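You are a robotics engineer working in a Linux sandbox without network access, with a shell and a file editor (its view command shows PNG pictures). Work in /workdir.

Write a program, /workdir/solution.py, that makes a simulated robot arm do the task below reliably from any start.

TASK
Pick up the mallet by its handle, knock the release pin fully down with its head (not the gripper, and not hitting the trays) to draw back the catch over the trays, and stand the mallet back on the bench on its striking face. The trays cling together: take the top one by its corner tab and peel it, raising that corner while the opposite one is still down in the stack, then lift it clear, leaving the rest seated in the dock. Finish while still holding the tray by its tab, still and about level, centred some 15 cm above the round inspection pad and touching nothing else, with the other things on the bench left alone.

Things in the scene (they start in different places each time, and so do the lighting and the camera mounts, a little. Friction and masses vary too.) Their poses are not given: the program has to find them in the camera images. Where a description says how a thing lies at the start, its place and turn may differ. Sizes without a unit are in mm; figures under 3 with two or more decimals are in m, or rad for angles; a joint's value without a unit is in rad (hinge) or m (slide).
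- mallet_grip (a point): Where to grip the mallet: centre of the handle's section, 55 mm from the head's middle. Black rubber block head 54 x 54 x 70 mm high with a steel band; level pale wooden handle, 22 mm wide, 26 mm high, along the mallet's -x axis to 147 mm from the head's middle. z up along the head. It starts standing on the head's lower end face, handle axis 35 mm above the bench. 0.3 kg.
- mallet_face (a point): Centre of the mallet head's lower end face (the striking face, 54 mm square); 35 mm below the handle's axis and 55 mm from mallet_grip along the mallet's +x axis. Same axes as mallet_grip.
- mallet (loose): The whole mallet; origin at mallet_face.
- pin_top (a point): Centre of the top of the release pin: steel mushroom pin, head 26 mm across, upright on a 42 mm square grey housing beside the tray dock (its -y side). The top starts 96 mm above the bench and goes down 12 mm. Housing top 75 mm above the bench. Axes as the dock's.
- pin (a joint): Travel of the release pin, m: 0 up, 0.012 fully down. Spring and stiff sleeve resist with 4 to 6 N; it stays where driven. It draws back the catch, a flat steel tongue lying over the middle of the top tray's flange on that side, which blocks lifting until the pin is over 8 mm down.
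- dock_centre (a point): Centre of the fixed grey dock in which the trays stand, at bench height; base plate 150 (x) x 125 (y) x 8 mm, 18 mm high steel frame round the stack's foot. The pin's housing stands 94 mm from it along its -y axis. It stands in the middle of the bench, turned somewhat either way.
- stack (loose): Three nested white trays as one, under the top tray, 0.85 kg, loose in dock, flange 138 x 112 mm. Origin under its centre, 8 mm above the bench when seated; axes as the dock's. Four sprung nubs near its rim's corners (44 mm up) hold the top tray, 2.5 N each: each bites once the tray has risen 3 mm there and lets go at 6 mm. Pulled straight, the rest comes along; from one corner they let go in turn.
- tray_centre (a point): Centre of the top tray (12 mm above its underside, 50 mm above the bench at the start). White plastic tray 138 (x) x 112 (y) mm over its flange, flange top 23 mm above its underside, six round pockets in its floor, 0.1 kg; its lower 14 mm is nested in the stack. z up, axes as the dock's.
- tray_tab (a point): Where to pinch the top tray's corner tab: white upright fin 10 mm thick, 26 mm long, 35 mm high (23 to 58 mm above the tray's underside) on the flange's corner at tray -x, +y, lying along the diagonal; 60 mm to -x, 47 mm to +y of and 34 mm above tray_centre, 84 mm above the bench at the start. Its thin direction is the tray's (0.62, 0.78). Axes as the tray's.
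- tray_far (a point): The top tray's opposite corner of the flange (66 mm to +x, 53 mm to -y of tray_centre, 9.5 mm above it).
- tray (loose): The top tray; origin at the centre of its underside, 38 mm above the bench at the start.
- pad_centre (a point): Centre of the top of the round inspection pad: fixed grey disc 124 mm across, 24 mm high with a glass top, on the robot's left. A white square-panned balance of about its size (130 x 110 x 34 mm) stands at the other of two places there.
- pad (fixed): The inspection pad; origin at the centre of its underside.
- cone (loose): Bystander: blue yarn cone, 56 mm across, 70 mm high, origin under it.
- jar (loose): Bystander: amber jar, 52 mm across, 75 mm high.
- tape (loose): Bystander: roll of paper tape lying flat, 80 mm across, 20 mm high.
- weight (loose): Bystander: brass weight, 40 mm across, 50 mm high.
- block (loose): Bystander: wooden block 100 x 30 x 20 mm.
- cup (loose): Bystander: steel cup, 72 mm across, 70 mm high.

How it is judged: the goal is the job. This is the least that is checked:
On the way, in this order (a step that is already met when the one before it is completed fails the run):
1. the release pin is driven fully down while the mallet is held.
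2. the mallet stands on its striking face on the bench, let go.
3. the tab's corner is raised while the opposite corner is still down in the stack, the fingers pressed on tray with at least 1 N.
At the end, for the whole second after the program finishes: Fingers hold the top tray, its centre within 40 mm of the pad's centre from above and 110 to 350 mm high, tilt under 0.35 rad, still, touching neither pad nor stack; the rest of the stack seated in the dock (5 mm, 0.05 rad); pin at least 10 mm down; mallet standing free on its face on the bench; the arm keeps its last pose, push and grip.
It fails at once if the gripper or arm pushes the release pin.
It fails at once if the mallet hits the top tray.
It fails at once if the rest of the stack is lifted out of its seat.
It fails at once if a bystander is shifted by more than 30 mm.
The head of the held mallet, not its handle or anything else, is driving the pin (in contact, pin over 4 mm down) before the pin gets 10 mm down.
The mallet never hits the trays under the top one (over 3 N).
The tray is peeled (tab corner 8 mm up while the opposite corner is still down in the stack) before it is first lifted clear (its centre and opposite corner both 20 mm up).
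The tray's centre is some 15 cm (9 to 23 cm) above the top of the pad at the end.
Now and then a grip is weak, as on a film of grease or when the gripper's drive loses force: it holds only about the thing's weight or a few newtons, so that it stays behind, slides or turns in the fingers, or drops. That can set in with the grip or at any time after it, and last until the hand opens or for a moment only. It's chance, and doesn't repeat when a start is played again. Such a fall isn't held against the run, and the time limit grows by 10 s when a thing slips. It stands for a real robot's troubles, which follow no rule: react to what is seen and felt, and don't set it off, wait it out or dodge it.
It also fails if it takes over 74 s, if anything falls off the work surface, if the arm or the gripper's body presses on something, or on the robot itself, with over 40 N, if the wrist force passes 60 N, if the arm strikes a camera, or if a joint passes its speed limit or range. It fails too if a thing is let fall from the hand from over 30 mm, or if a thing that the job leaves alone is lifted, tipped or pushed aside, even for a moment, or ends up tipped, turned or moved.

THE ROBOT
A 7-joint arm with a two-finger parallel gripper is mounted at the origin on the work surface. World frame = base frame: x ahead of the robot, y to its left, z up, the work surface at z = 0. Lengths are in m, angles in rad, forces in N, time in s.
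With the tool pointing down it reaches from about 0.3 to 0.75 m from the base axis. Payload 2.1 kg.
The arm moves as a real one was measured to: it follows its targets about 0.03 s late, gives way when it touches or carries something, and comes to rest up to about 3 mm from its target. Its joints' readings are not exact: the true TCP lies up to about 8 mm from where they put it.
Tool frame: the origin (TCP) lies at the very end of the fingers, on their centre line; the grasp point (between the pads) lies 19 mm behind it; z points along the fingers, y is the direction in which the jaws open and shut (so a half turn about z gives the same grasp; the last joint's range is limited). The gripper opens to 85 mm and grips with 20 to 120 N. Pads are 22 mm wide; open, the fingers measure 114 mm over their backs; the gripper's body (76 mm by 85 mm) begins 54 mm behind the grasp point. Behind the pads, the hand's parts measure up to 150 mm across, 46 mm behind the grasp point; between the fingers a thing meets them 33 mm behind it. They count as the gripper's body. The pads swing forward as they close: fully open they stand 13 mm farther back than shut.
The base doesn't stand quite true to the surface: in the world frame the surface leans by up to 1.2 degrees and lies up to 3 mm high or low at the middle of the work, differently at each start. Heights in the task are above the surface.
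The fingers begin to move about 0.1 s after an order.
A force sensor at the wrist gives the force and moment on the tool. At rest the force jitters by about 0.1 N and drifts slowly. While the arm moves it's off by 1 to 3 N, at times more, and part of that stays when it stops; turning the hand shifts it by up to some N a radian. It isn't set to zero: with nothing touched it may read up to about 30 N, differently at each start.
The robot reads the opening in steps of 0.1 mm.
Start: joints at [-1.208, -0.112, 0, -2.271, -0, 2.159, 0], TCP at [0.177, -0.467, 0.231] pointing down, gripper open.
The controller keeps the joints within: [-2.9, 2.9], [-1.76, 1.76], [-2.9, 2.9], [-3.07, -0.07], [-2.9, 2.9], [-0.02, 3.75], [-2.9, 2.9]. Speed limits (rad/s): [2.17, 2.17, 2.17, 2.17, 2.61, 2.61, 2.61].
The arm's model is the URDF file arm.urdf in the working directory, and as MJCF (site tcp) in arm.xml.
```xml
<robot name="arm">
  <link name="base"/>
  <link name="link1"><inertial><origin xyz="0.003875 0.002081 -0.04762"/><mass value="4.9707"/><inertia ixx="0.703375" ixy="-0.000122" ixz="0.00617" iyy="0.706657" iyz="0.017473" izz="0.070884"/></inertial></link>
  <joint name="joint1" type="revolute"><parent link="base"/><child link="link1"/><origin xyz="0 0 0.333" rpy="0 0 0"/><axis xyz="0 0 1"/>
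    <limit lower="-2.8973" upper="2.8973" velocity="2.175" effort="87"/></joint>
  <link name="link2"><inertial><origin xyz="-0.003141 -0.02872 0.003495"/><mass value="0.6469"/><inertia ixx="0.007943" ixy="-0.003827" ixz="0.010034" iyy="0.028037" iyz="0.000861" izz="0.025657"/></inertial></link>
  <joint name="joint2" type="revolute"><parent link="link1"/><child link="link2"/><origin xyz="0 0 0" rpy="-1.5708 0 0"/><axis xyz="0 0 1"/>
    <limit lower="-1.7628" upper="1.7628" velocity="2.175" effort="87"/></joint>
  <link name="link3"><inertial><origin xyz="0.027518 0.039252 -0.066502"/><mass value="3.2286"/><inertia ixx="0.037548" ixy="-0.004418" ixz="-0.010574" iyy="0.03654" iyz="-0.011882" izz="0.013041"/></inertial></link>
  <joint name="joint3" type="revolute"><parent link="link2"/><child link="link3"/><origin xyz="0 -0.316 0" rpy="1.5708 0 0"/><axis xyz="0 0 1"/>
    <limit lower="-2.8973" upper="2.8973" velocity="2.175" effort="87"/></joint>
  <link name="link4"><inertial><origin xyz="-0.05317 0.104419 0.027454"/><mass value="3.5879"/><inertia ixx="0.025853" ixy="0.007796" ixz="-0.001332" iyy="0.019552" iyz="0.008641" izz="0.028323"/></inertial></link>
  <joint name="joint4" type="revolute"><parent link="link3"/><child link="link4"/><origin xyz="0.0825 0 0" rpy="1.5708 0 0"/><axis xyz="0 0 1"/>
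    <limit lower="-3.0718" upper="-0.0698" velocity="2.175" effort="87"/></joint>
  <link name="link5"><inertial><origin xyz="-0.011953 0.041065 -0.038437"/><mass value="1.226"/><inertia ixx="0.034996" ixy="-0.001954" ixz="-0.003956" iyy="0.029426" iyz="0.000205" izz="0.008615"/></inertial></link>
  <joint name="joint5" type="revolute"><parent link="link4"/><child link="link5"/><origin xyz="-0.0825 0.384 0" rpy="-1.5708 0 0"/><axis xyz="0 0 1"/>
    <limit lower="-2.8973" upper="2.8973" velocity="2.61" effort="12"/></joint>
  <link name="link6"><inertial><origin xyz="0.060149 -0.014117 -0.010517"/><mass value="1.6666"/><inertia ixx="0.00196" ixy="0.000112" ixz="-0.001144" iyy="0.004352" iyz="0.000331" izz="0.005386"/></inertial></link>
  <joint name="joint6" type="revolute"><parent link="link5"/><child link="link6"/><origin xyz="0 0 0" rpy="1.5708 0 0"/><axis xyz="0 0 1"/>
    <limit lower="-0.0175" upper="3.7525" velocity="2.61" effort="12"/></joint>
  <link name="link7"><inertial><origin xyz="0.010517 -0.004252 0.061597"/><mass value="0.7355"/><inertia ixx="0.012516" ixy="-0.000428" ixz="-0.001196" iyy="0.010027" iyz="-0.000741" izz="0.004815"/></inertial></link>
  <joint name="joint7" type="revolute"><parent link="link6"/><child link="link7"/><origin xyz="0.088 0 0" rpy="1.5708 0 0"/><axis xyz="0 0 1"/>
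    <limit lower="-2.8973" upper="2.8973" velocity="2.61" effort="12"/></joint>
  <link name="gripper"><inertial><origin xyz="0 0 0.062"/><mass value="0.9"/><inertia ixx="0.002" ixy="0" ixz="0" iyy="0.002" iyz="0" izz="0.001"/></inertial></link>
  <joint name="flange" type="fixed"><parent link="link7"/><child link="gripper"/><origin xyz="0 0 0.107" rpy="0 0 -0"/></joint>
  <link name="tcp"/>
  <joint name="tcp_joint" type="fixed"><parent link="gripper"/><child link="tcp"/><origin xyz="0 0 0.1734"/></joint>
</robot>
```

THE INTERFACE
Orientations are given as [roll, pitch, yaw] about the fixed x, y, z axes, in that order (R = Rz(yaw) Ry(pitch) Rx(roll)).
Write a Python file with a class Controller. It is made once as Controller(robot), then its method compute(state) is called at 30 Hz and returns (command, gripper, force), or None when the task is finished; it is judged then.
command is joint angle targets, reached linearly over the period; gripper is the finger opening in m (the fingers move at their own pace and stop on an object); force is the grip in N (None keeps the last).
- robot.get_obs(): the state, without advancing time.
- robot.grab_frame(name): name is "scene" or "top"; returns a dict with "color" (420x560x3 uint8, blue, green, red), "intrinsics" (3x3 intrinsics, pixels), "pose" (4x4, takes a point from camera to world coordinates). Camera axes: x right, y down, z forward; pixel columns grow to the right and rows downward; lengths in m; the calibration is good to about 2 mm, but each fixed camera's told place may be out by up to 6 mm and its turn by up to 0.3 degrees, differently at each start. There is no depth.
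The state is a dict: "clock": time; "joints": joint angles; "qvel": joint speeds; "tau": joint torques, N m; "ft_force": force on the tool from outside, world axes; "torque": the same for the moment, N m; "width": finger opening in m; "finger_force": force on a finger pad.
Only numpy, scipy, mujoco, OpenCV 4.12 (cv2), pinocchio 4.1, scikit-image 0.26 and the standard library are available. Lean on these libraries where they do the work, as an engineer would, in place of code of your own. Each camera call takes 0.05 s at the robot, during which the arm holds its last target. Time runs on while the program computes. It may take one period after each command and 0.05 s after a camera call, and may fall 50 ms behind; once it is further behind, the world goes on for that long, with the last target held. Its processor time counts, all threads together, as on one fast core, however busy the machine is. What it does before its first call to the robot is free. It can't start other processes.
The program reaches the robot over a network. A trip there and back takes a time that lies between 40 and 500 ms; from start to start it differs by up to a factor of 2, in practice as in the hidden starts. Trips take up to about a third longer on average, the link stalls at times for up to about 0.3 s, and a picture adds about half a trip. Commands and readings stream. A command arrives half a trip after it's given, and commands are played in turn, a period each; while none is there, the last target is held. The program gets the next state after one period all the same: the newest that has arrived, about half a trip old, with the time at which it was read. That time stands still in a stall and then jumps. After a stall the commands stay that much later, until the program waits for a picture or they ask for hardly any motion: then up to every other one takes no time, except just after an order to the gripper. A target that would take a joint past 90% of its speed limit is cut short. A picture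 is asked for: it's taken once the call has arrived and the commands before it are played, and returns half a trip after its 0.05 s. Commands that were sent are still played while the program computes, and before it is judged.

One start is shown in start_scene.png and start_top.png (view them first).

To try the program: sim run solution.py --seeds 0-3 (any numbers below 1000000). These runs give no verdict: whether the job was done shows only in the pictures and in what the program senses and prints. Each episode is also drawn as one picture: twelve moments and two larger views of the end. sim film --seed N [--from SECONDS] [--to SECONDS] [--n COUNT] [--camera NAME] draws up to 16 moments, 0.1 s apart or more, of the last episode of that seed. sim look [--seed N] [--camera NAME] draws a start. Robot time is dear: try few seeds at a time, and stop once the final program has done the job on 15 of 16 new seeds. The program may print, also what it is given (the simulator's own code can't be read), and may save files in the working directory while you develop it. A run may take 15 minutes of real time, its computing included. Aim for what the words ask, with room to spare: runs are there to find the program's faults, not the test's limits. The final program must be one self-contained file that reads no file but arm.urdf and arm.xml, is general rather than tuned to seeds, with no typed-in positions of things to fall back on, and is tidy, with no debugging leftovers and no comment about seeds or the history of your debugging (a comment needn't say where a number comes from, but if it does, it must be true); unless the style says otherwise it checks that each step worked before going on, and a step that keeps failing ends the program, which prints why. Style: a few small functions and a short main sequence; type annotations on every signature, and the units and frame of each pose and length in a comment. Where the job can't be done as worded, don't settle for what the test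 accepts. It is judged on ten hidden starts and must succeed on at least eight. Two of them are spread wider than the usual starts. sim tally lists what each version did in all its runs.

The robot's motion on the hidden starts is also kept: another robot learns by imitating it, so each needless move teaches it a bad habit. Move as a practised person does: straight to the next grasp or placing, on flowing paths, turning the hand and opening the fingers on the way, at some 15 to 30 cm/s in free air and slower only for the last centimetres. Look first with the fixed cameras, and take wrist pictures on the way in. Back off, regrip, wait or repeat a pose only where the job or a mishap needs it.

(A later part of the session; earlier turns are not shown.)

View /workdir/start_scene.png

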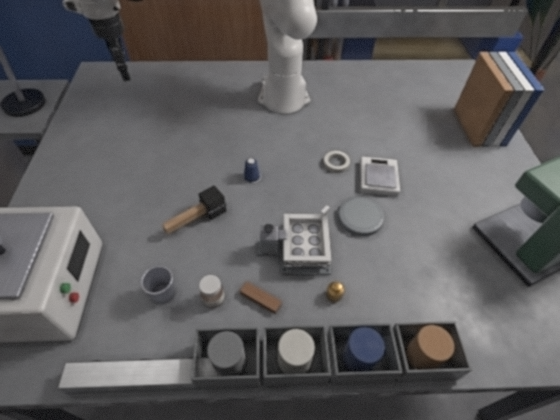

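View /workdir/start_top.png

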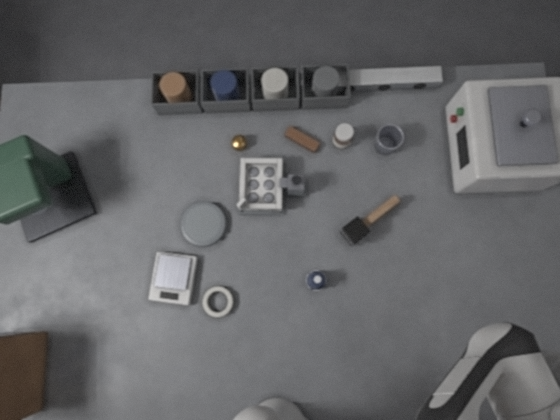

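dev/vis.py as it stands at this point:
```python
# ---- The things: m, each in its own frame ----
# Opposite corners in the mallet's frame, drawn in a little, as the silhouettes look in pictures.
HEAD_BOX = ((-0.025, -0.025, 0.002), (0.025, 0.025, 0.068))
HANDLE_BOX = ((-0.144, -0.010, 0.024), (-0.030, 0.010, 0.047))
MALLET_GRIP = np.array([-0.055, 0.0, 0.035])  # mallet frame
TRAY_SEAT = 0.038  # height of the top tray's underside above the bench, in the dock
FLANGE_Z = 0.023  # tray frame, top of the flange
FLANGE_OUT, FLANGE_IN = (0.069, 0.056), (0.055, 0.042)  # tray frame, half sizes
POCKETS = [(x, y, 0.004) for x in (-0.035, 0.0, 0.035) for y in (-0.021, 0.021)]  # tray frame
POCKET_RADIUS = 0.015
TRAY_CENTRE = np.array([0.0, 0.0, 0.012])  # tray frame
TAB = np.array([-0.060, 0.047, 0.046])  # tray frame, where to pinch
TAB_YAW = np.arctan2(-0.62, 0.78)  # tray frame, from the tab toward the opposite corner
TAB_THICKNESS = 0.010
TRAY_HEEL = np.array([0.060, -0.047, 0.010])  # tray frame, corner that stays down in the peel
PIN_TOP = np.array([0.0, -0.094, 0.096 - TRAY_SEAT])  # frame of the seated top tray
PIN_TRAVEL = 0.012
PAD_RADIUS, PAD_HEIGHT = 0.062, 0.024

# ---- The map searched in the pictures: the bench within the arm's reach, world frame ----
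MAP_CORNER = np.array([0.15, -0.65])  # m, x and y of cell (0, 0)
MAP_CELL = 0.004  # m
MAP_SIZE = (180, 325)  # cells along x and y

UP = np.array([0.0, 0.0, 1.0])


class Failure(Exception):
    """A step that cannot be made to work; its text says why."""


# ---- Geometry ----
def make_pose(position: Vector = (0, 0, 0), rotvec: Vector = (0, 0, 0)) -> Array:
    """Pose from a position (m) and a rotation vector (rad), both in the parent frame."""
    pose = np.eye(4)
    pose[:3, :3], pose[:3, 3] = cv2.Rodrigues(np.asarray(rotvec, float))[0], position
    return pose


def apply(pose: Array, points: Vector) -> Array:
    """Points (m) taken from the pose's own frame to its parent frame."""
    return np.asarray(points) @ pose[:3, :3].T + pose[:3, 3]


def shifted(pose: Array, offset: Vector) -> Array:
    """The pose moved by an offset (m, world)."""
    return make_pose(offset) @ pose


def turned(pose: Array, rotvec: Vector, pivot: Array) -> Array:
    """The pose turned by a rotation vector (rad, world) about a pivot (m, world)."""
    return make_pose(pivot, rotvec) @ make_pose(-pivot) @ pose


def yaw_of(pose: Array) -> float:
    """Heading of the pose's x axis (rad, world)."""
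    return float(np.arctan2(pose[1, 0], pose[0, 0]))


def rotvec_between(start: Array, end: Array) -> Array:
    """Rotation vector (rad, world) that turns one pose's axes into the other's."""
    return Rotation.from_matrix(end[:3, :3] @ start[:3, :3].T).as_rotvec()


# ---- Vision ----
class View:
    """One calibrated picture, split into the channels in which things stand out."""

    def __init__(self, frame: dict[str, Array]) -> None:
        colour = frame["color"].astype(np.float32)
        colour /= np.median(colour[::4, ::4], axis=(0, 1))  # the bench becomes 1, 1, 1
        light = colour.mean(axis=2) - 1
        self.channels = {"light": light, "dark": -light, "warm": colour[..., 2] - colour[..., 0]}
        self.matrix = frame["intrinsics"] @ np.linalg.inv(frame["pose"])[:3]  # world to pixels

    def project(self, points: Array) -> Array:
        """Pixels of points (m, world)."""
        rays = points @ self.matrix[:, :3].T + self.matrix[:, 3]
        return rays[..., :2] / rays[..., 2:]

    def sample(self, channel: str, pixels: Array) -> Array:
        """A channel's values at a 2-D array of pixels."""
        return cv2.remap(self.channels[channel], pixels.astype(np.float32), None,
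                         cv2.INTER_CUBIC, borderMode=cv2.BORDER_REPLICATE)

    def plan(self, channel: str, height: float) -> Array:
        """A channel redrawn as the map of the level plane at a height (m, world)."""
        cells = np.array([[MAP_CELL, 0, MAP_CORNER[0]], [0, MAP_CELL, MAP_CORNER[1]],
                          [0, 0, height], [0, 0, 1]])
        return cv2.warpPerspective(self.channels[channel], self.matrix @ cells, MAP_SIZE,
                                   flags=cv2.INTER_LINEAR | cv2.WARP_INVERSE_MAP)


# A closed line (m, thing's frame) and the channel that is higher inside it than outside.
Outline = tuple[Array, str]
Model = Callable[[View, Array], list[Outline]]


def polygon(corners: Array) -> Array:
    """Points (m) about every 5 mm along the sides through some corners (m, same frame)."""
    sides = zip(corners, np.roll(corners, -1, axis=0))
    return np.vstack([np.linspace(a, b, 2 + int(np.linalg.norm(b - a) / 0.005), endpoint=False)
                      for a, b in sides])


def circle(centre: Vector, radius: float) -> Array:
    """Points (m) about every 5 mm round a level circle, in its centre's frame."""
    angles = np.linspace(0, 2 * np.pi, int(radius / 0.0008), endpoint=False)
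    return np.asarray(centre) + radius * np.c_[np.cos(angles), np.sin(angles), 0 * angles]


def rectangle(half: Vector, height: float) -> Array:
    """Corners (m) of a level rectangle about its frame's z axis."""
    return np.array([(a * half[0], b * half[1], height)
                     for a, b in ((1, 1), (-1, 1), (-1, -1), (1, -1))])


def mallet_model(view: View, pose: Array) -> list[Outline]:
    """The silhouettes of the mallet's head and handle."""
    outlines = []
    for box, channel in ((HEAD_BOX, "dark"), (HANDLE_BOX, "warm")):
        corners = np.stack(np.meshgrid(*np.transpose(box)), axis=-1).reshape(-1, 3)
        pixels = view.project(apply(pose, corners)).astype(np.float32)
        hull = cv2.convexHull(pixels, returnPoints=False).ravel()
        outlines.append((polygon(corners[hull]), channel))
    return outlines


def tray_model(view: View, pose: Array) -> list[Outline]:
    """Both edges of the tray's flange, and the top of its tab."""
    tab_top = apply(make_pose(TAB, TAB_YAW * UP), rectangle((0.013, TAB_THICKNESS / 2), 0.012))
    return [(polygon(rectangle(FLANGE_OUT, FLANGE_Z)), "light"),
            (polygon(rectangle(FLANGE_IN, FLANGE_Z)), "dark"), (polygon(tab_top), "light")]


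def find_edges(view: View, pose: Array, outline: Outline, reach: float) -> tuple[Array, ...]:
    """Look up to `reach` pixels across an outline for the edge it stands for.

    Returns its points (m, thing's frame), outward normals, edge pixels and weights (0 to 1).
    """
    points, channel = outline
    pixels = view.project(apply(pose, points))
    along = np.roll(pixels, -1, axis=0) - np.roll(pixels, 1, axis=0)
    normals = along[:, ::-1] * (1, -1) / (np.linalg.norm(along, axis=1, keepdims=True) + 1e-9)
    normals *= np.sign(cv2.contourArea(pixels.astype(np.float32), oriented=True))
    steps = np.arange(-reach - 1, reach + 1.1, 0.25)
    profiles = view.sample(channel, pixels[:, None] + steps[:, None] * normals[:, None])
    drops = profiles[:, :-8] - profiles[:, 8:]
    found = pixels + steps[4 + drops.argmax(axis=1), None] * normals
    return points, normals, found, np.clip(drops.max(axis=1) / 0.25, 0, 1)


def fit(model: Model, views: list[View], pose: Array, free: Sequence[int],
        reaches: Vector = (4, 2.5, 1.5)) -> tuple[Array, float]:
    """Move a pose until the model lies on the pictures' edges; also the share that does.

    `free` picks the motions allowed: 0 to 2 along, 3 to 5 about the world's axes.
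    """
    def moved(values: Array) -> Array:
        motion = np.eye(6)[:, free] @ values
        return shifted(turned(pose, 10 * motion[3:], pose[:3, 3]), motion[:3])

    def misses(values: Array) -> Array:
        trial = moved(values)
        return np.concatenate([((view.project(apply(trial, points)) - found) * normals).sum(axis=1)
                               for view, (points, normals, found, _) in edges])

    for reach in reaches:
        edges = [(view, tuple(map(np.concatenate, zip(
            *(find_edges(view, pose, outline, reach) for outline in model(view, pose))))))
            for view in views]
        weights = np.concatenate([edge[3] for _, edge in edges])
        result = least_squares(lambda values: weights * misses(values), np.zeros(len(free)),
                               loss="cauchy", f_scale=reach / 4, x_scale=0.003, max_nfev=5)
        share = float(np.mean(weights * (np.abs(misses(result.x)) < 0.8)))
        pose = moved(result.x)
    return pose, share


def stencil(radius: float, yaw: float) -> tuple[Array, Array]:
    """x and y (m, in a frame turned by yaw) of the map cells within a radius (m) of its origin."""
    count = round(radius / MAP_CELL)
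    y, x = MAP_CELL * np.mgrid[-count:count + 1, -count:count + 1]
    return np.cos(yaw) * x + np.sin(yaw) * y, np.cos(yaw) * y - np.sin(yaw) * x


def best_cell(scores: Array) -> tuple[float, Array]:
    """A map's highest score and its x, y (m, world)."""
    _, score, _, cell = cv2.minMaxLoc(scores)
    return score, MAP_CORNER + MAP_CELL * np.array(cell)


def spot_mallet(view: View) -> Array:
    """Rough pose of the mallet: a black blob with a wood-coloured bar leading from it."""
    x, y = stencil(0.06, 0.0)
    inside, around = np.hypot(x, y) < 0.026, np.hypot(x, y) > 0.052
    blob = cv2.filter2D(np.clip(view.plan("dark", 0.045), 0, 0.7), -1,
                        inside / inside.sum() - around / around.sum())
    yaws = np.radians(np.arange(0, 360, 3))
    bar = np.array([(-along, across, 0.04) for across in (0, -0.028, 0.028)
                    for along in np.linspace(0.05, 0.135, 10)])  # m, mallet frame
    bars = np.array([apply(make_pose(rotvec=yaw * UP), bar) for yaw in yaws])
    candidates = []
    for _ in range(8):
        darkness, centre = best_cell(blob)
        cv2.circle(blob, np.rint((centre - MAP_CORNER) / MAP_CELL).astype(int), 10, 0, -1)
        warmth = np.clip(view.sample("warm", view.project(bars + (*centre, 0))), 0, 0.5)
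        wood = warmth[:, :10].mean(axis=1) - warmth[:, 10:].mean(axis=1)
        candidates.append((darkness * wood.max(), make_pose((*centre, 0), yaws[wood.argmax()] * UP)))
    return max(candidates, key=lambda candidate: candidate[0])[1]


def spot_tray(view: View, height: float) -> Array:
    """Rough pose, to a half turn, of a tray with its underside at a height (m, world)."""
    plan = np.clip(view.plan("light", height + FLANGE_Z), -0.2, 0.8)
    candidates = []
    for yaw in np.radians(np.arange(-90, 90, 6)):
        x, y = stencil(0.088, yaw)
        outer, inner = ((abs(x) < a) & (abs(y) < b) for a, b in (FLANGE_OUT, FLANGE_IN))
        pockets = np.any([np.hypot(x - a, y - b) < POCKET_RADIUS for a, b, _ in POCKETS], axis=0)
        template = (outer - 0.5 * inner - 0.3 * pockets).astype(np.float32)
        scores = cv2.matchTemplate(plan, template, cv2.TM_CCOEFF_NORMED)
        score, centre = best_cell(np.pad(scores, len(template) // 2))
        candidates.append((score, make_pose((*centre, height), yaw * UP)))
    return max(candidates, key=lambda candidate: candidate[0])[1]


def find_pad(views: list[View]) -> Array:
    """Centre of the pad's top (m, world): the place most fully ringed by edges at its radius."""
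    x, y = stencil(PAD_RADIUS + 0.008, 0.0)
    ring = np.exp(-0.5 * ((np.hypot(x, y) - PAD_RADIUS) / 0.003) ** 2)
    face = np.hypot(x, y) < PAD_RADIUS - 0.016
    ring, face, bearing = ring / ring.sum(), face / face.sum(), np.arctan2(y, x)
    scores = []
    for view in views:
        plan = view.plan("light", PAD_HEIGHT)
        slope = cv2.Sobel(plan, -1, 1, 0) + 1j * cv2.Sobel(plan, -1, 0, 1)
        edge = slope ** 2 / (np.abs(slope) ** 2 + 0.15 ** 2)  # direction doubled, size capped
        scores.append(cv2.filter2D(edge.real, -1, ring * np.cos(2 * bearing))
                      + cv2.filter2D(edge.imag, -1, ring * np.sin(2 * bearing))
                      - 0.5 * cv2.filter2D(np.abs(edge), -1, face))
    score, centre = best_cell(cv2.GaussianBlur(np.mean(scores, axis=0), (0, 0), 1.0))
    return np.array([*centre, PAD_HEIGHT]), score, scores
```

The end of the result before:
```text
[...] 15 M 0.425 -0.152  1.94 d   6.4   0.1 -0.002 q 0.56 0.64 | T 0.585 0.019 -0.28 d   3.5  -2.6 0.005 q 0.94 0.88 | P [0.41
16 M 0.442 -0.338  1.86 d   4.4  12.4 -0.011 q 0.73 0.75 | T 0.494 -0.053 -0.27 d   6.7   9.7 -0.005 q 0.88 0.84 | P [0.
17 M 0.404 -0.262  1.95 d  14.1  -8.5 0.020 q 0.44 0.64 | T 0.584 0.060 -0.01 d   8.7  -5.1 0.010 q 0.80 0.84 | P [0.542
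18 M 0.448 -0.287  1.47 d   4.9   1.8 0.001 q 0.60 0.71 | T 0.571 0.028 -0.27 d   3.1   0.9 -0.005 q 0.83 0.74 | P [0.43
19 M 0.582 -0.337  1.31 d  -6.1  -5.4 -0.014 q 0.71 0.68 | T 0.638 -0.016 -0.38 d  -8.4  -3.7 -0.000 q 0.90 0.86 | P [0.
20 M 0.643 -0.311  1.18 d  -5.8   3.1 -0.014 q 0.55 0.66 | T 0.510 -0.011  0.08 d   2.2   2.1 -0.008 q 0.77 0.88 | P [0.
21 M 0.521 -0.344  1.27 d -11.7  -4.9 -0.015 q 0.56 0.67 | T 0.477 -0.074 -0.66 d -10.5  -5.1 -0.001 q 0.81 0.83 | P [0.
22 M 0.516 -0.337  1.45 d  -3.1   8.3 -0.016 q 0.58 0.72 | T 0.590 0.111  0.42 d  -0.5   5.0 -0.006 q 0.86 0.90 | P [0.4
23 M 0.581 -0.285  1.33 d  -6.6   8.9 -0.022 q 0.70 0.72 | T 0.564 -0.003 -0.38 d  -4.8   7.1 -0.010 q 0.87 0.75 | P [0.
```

```bash
cd /workdir/dev; python - <<'E'
s=open('vis.py').read()
s=s.replace("    return np.array([*centre, PAD_HEIGHT]), score, scores\n",'''    if score < 0.3:
        raise Failure("the inspection pad is not to be seen")
    return np.array([*centre, PAD_HEIGHT])
''')
open('vis.py','w').write(s)
E
cat > exp1.py <<'E'

PERIOD=1/30
class Arm:
    def __init__(self, robot):
        self.robot=robot
        self.model=mujoco.MjModel.from_xml_path('arm.xml');self.data=mujoco.MjData(self.model)
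        self.state=robot.get_obs();self.joints=self.state['joints'].copy();self.target=self.fk(self.joints)
        self.width=.085;self.grip=20.
    def fk(self,q):
        self.data.qpos[:]=q;mujoco.mj_kinematics(self.model,self.data)
        p=np.eye(4);p[:3,:3]=self.data.site_xmat[0].reshape(3,3);p[:3,3]=self.data.site_xpos[0];return p
    def ik(self,pose,q):
        q=q.copy();J=np.zeros((6,7))
        for _ in range(3):
            now=self.fk(q);mujoco.mj_comPos(self.model,self.data);mujoco.mj_jacSite(self.model,self.data,J[:3],J[3:],0)
            e=np.r_[pose[:3,3]-now[:3,3],rotvec_between(now,pose)]
            Ji=J.T@np.linalg.inv(J@J.T+1e-4*np.eye(6));n=np.zeros(7);n[2]=-.02*q[2]
            q+=Ji@(e-J@n)+n
        return q
    def aim(self,pose):
        self.target=pose;self.joints=self.ik(pose,self.joints)
    def move(self,*legs,until=None,blend=.1):
        poses=[self.target]+[p for p,_ in legs]
        T=np.cumsum([0]+[max(np.linalg.norm(b[:3,3]-a[:3,3])/v,np.linalg.norm(rotvec_between(a,b))/(5*v),1e-3) for a,(b,v) in zip(poses,legs)])
        t=np.clip(np.arange(-2.5*blend,T[-1]+2.5*blend+PERIOD,PERIOD),0,T[-1])
        P=np.array([p[:3,3] for p in poses])
        sm=lambda x:gaussian_filter1d(x,blend/PERIOD,axis=0,mode='nearest',truncate=2.5)
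        X=sm(np.stack([np.interp(t,T,P[:,k]) for k in range(3)],1))
        R=Slerp(T,Rotation.from_matrix([p[:3,:3] for p in poses]))(np.clip(sm(t),0,T[-1])).as_rotvec()
        for x,r in zip(X,R):
            if until and until(): return True
            self.aim(make_pose(x,r));yield
        return False
    def wait(self,s):
        for _ in range(round(s/PERIOD)): yield
def down(p,yaw): return make_pose(p,yaw*UP)@make_pose(rotvec=(np.pi,0,0))
def near(y,y0): return y0+(y-y0+np.pi/2)%np.pi-np.pi/2
def job(a):
    V=[View(a.robot.grab_frame(n)) for n in('top','scene')]
    def loc(model,p):
        F=[fit(model,[v],p,[0,1,5],(6,4,2.5,1.5))[0] for v in V]
        return shifted(F[0],.45*(F[1]-F[0])[:3,3])
    m=loc(mallet_model,spot_mallet(V[0]));t=loc(tray_model,spot_tray(V[0],TRAY_SEAT));pad=find_pad(V)
    print(m[:3,3],yaw_of(m),t[:3,3],yaw_of(t),pad,yaw_of(a.target))
    g=down(apply(m,MALLET_GRIP)-.017*UP,near(yaw_of(m),-1.2));a.width=.06
    a.tag='reach'
    yield from a.move((shifted(g,.11*UP),.28),(shifted(g,.02*UP),.2),(g,.08))
    a.tag='close';a.width=0;a.grip=100;yield from a.wait(1.2)
    hit=shifted(g,apply(t,PIN_TOP)-m[:3,3]);a.tag='carry'
    yield from a.move((shifted(g,.125*UP),.2),(shifted(hit,.03*UP),.25))
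    yield from a.wait(.6);f0=a.state['ft_force'];a.tag='knock'
    yield from a.move((shifted(hit,-.03*UP),.04),until=lambda:a.state['ft_force'][2]-f0[2]>11)
    a.tag='hold';yield from a.wait(.5);a.tag='back'
    yield from a.move((shifted(hit,.03*UP),.2),(shifted(g,.125*UP),.25),(shifted(g,.015*UP),.2),(shifted(g,.0*UP),.05))
    a.tag='open';yield from a.wait(.4);a.width=.05;yield from a.wait(.7)
    p=down(apply(t,TAB)-.011*UP,near(yaw_of(t)+TAB_YAW,-.6));a.tag='totab'
    yield from a.move((shifted(g,.12*UP),.2),(shifted(p,.06*UP),.28),(shifted(p,.02*UP),.15),(p,.07))
    a.tag='feel';yield from a.wait(.4);f0=a.state['ft_force'];a.grip=20
    a.snap()
    while a.width>.008:
        a.width-=.02*PERIOD;yield
        d=(a.state['ft_force']-f0)@p[:3,1]
        if abs(d)>1.: a.aim(shifted(a.target,np.sign(d)*.012*PERIOD*p[:3,1]))
    a.tag='pinch';a.width=0;a.grip=80;yield from a.wait(1.)
    p=a.target;heel=apply(t,TRAY_HEEL);ax=t[:3,:3]@[.62,.78,0];a.tag='peel'
    yield from a.move((turned(p,.07*ax,heel),.02),(turned(p,.14*ax,heel),.02))
    a.tag='lift';q=a.target
    yield from a.move((shifted(q,.015*UP),.03),(shifted(q,.05*UP),.1),(shifted(p,pad+.15*UP-apply(t,TRAY_CENTRE)),.2))
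    a.tag='end';yield from a.wait(.5);a.snap()
import pickle,time
class Controller:
    def __init__(self,robot):
        self.a=Arm(robot);self.a.tag='';self.g=job(self.a);self.log=[];self.fr=[]
        self.a.snap=lambda:self.fr.append([robot.grab_frame(n) for n in('top','scene')])
    def compute(self,s):
        a=self.a;a.state=s
        try: next(self.g)
        except StopIteration:
            n='/workdir/dev/data/log_%d.pkl'%(time.time_ns()//1000%10**9);print(n);pickle.dump((self.log,self.fr),open(n,'wb'));return None
        self.log.append(dict(s,tag=a.tag,cmd=a.target,tcp=a.fk(s['joints']),w=a.width))
        return a.joints,a.width,a.grip
E
cat head.py vis.py exp1.py > run1.py; cd ..; time sim run dev/run1.py --seeds 0-1
```

```text
seed 0: ran (26.17 s, 0.15 s of it while the program computed)
  peaks (forces smoothed over 0.04 s; joint_speed as a share of its limit): {'wrist_N': 18.74, 'joint_speed': 0.42}
  printed:
    [ 0.4293371  -0.18892478  0.        ] 1.34197380214685 [0.50251071 0.10453162 0.038     ] -0.2979016475365897 [0.65  0.238 0.024] -1.207954364884079
    /workdir/dev/data/log_327432185.pkl
seed 1: ran (29.18 s, 0.09 s of it while the program computed)
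  peaks (forces smoothed over 0.04 s; joint_speed as a share of its limit): {'wrist_N': 49.3, 'joint_speed': 0.4}
  printed:
    [ 0.58990278 -0.31652836  0.        ] 1.95610281415447 [0.6045113  0.13914692 0.038     ] 0.32646971071764697 [0.474 0.386 0.024] -1.207969117048527
    /workdir/dev/data/log_353150843.pkl
seed 0 drawn, picture: /workdir/pics/film_26_0.png
seed 1 drawn, picture: /workdir/pics/film_26_1.png
2 run

real	1m21.122s
user	0m0.044s
sys	0m0.005s
```

View /workdir/pics/film_26_0.png

View /workdir/pics/film_26_1.png

```bash
cd /workdir/dev; cat > plot.py <<'E'
import sys,pickle,cv2,numpy as np
def plot(fn,t0=0,t1=99,out='z.png'):
    L=pickle.load(open(fn,'rb'))[0];F0=L[0]['ft_force'];M0=L[0]['torque'];L=[l for l in L if t0<=l['clock']<=t1]
    g=lambda f:np.array([f(l) for l in L]).reshape(len(L),-1);t=g(lambda l:l['clock'])[:,0]
    P=[('F',g(lambda l:l['ft_force']-F0)),('M',g(lambda l:l['torque']-M0)),('tcp-cmd mm',g(lambda l:1e3*(l['tcp']-l['cmd'])[:3,3]).clip(-12,12)),('z',g(lambda l:[l['tcp'][2,3],l['cmd'][2,3]])),('w,cmd,ff',g(lambda l:[l['width']*1e3,l['w']*1e3,l['finger_force']]))]
    W,H=1800,230;im=np.full((H*len(P),W,3),255,'u1');X=lambda x:(60+(x-t[0])/(t[-1]-t[0])*(W-70))
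    for k,(n,Y) in enumerate(P):
        lo,hi=Y.min(),Y.max()+1e-9;y=lambda v:k*H+H-12-(v-lo)/(hi-lo)*(H-24)
        st=10**np.floor(np.log10((hi-lo)/2));st*=2 if (hi-lo)/st>10 else 1
        for v in np.arange(np.ceil(lo/st)*st,hi,st): cv2.line(im,(60,int(y(v))),(W,int(y(v))),(225,)*3);cv2.putText(im,'%.3g'%round(v,6),(0,int(y(v))+4),0,.4,(0,0,0))
        for s in np.arange(np.ceil(t[0]),t[-1]): cv2.line(im,(int(X(s)),k*H),(int(X(s)),k*H+H),(225,)*3);cv2.putText(im,'%d'%s,(int(X(s)),k*H+H-2),0,.4,(0,0,0))
        for j in range(Y.shape[1]): cv2.polylines(im,[np.c_[X(t),y(Y[:,j])].astype('i4')],False,[(0,0,220),(0,160,0),(220,0,0)][j],1,cv2.LINE_AA)
        cv2.putText(im,n,(70,k*H+30),0,.6,(0,0,0))
    for i in range(1,len(L)):
        if L[i]['tag']!=L[i-1]['tag']: cv2.line(im,(int(X(t[i])),0),(int(X(t[i])),H*len(P)),(150,150,150));cv2.putText(im,L[i]['tag'],(int(X(t[i])),10+12*(i%3)),0,.45,(0,0,0))
    cv2.imwrite(out,im)
if __name__=='__main__': plot(sys.argv[1],*map(float,sys.argv[2:4]),*sys.argv[4:])
E
python plot.py data/log_327432185.pkl 0 99 z.png;python plot.py data/log_353150843.pkl 0 99 z2.png
```

View /workdir/dev/z.png

View /workdir/dev/z2.png

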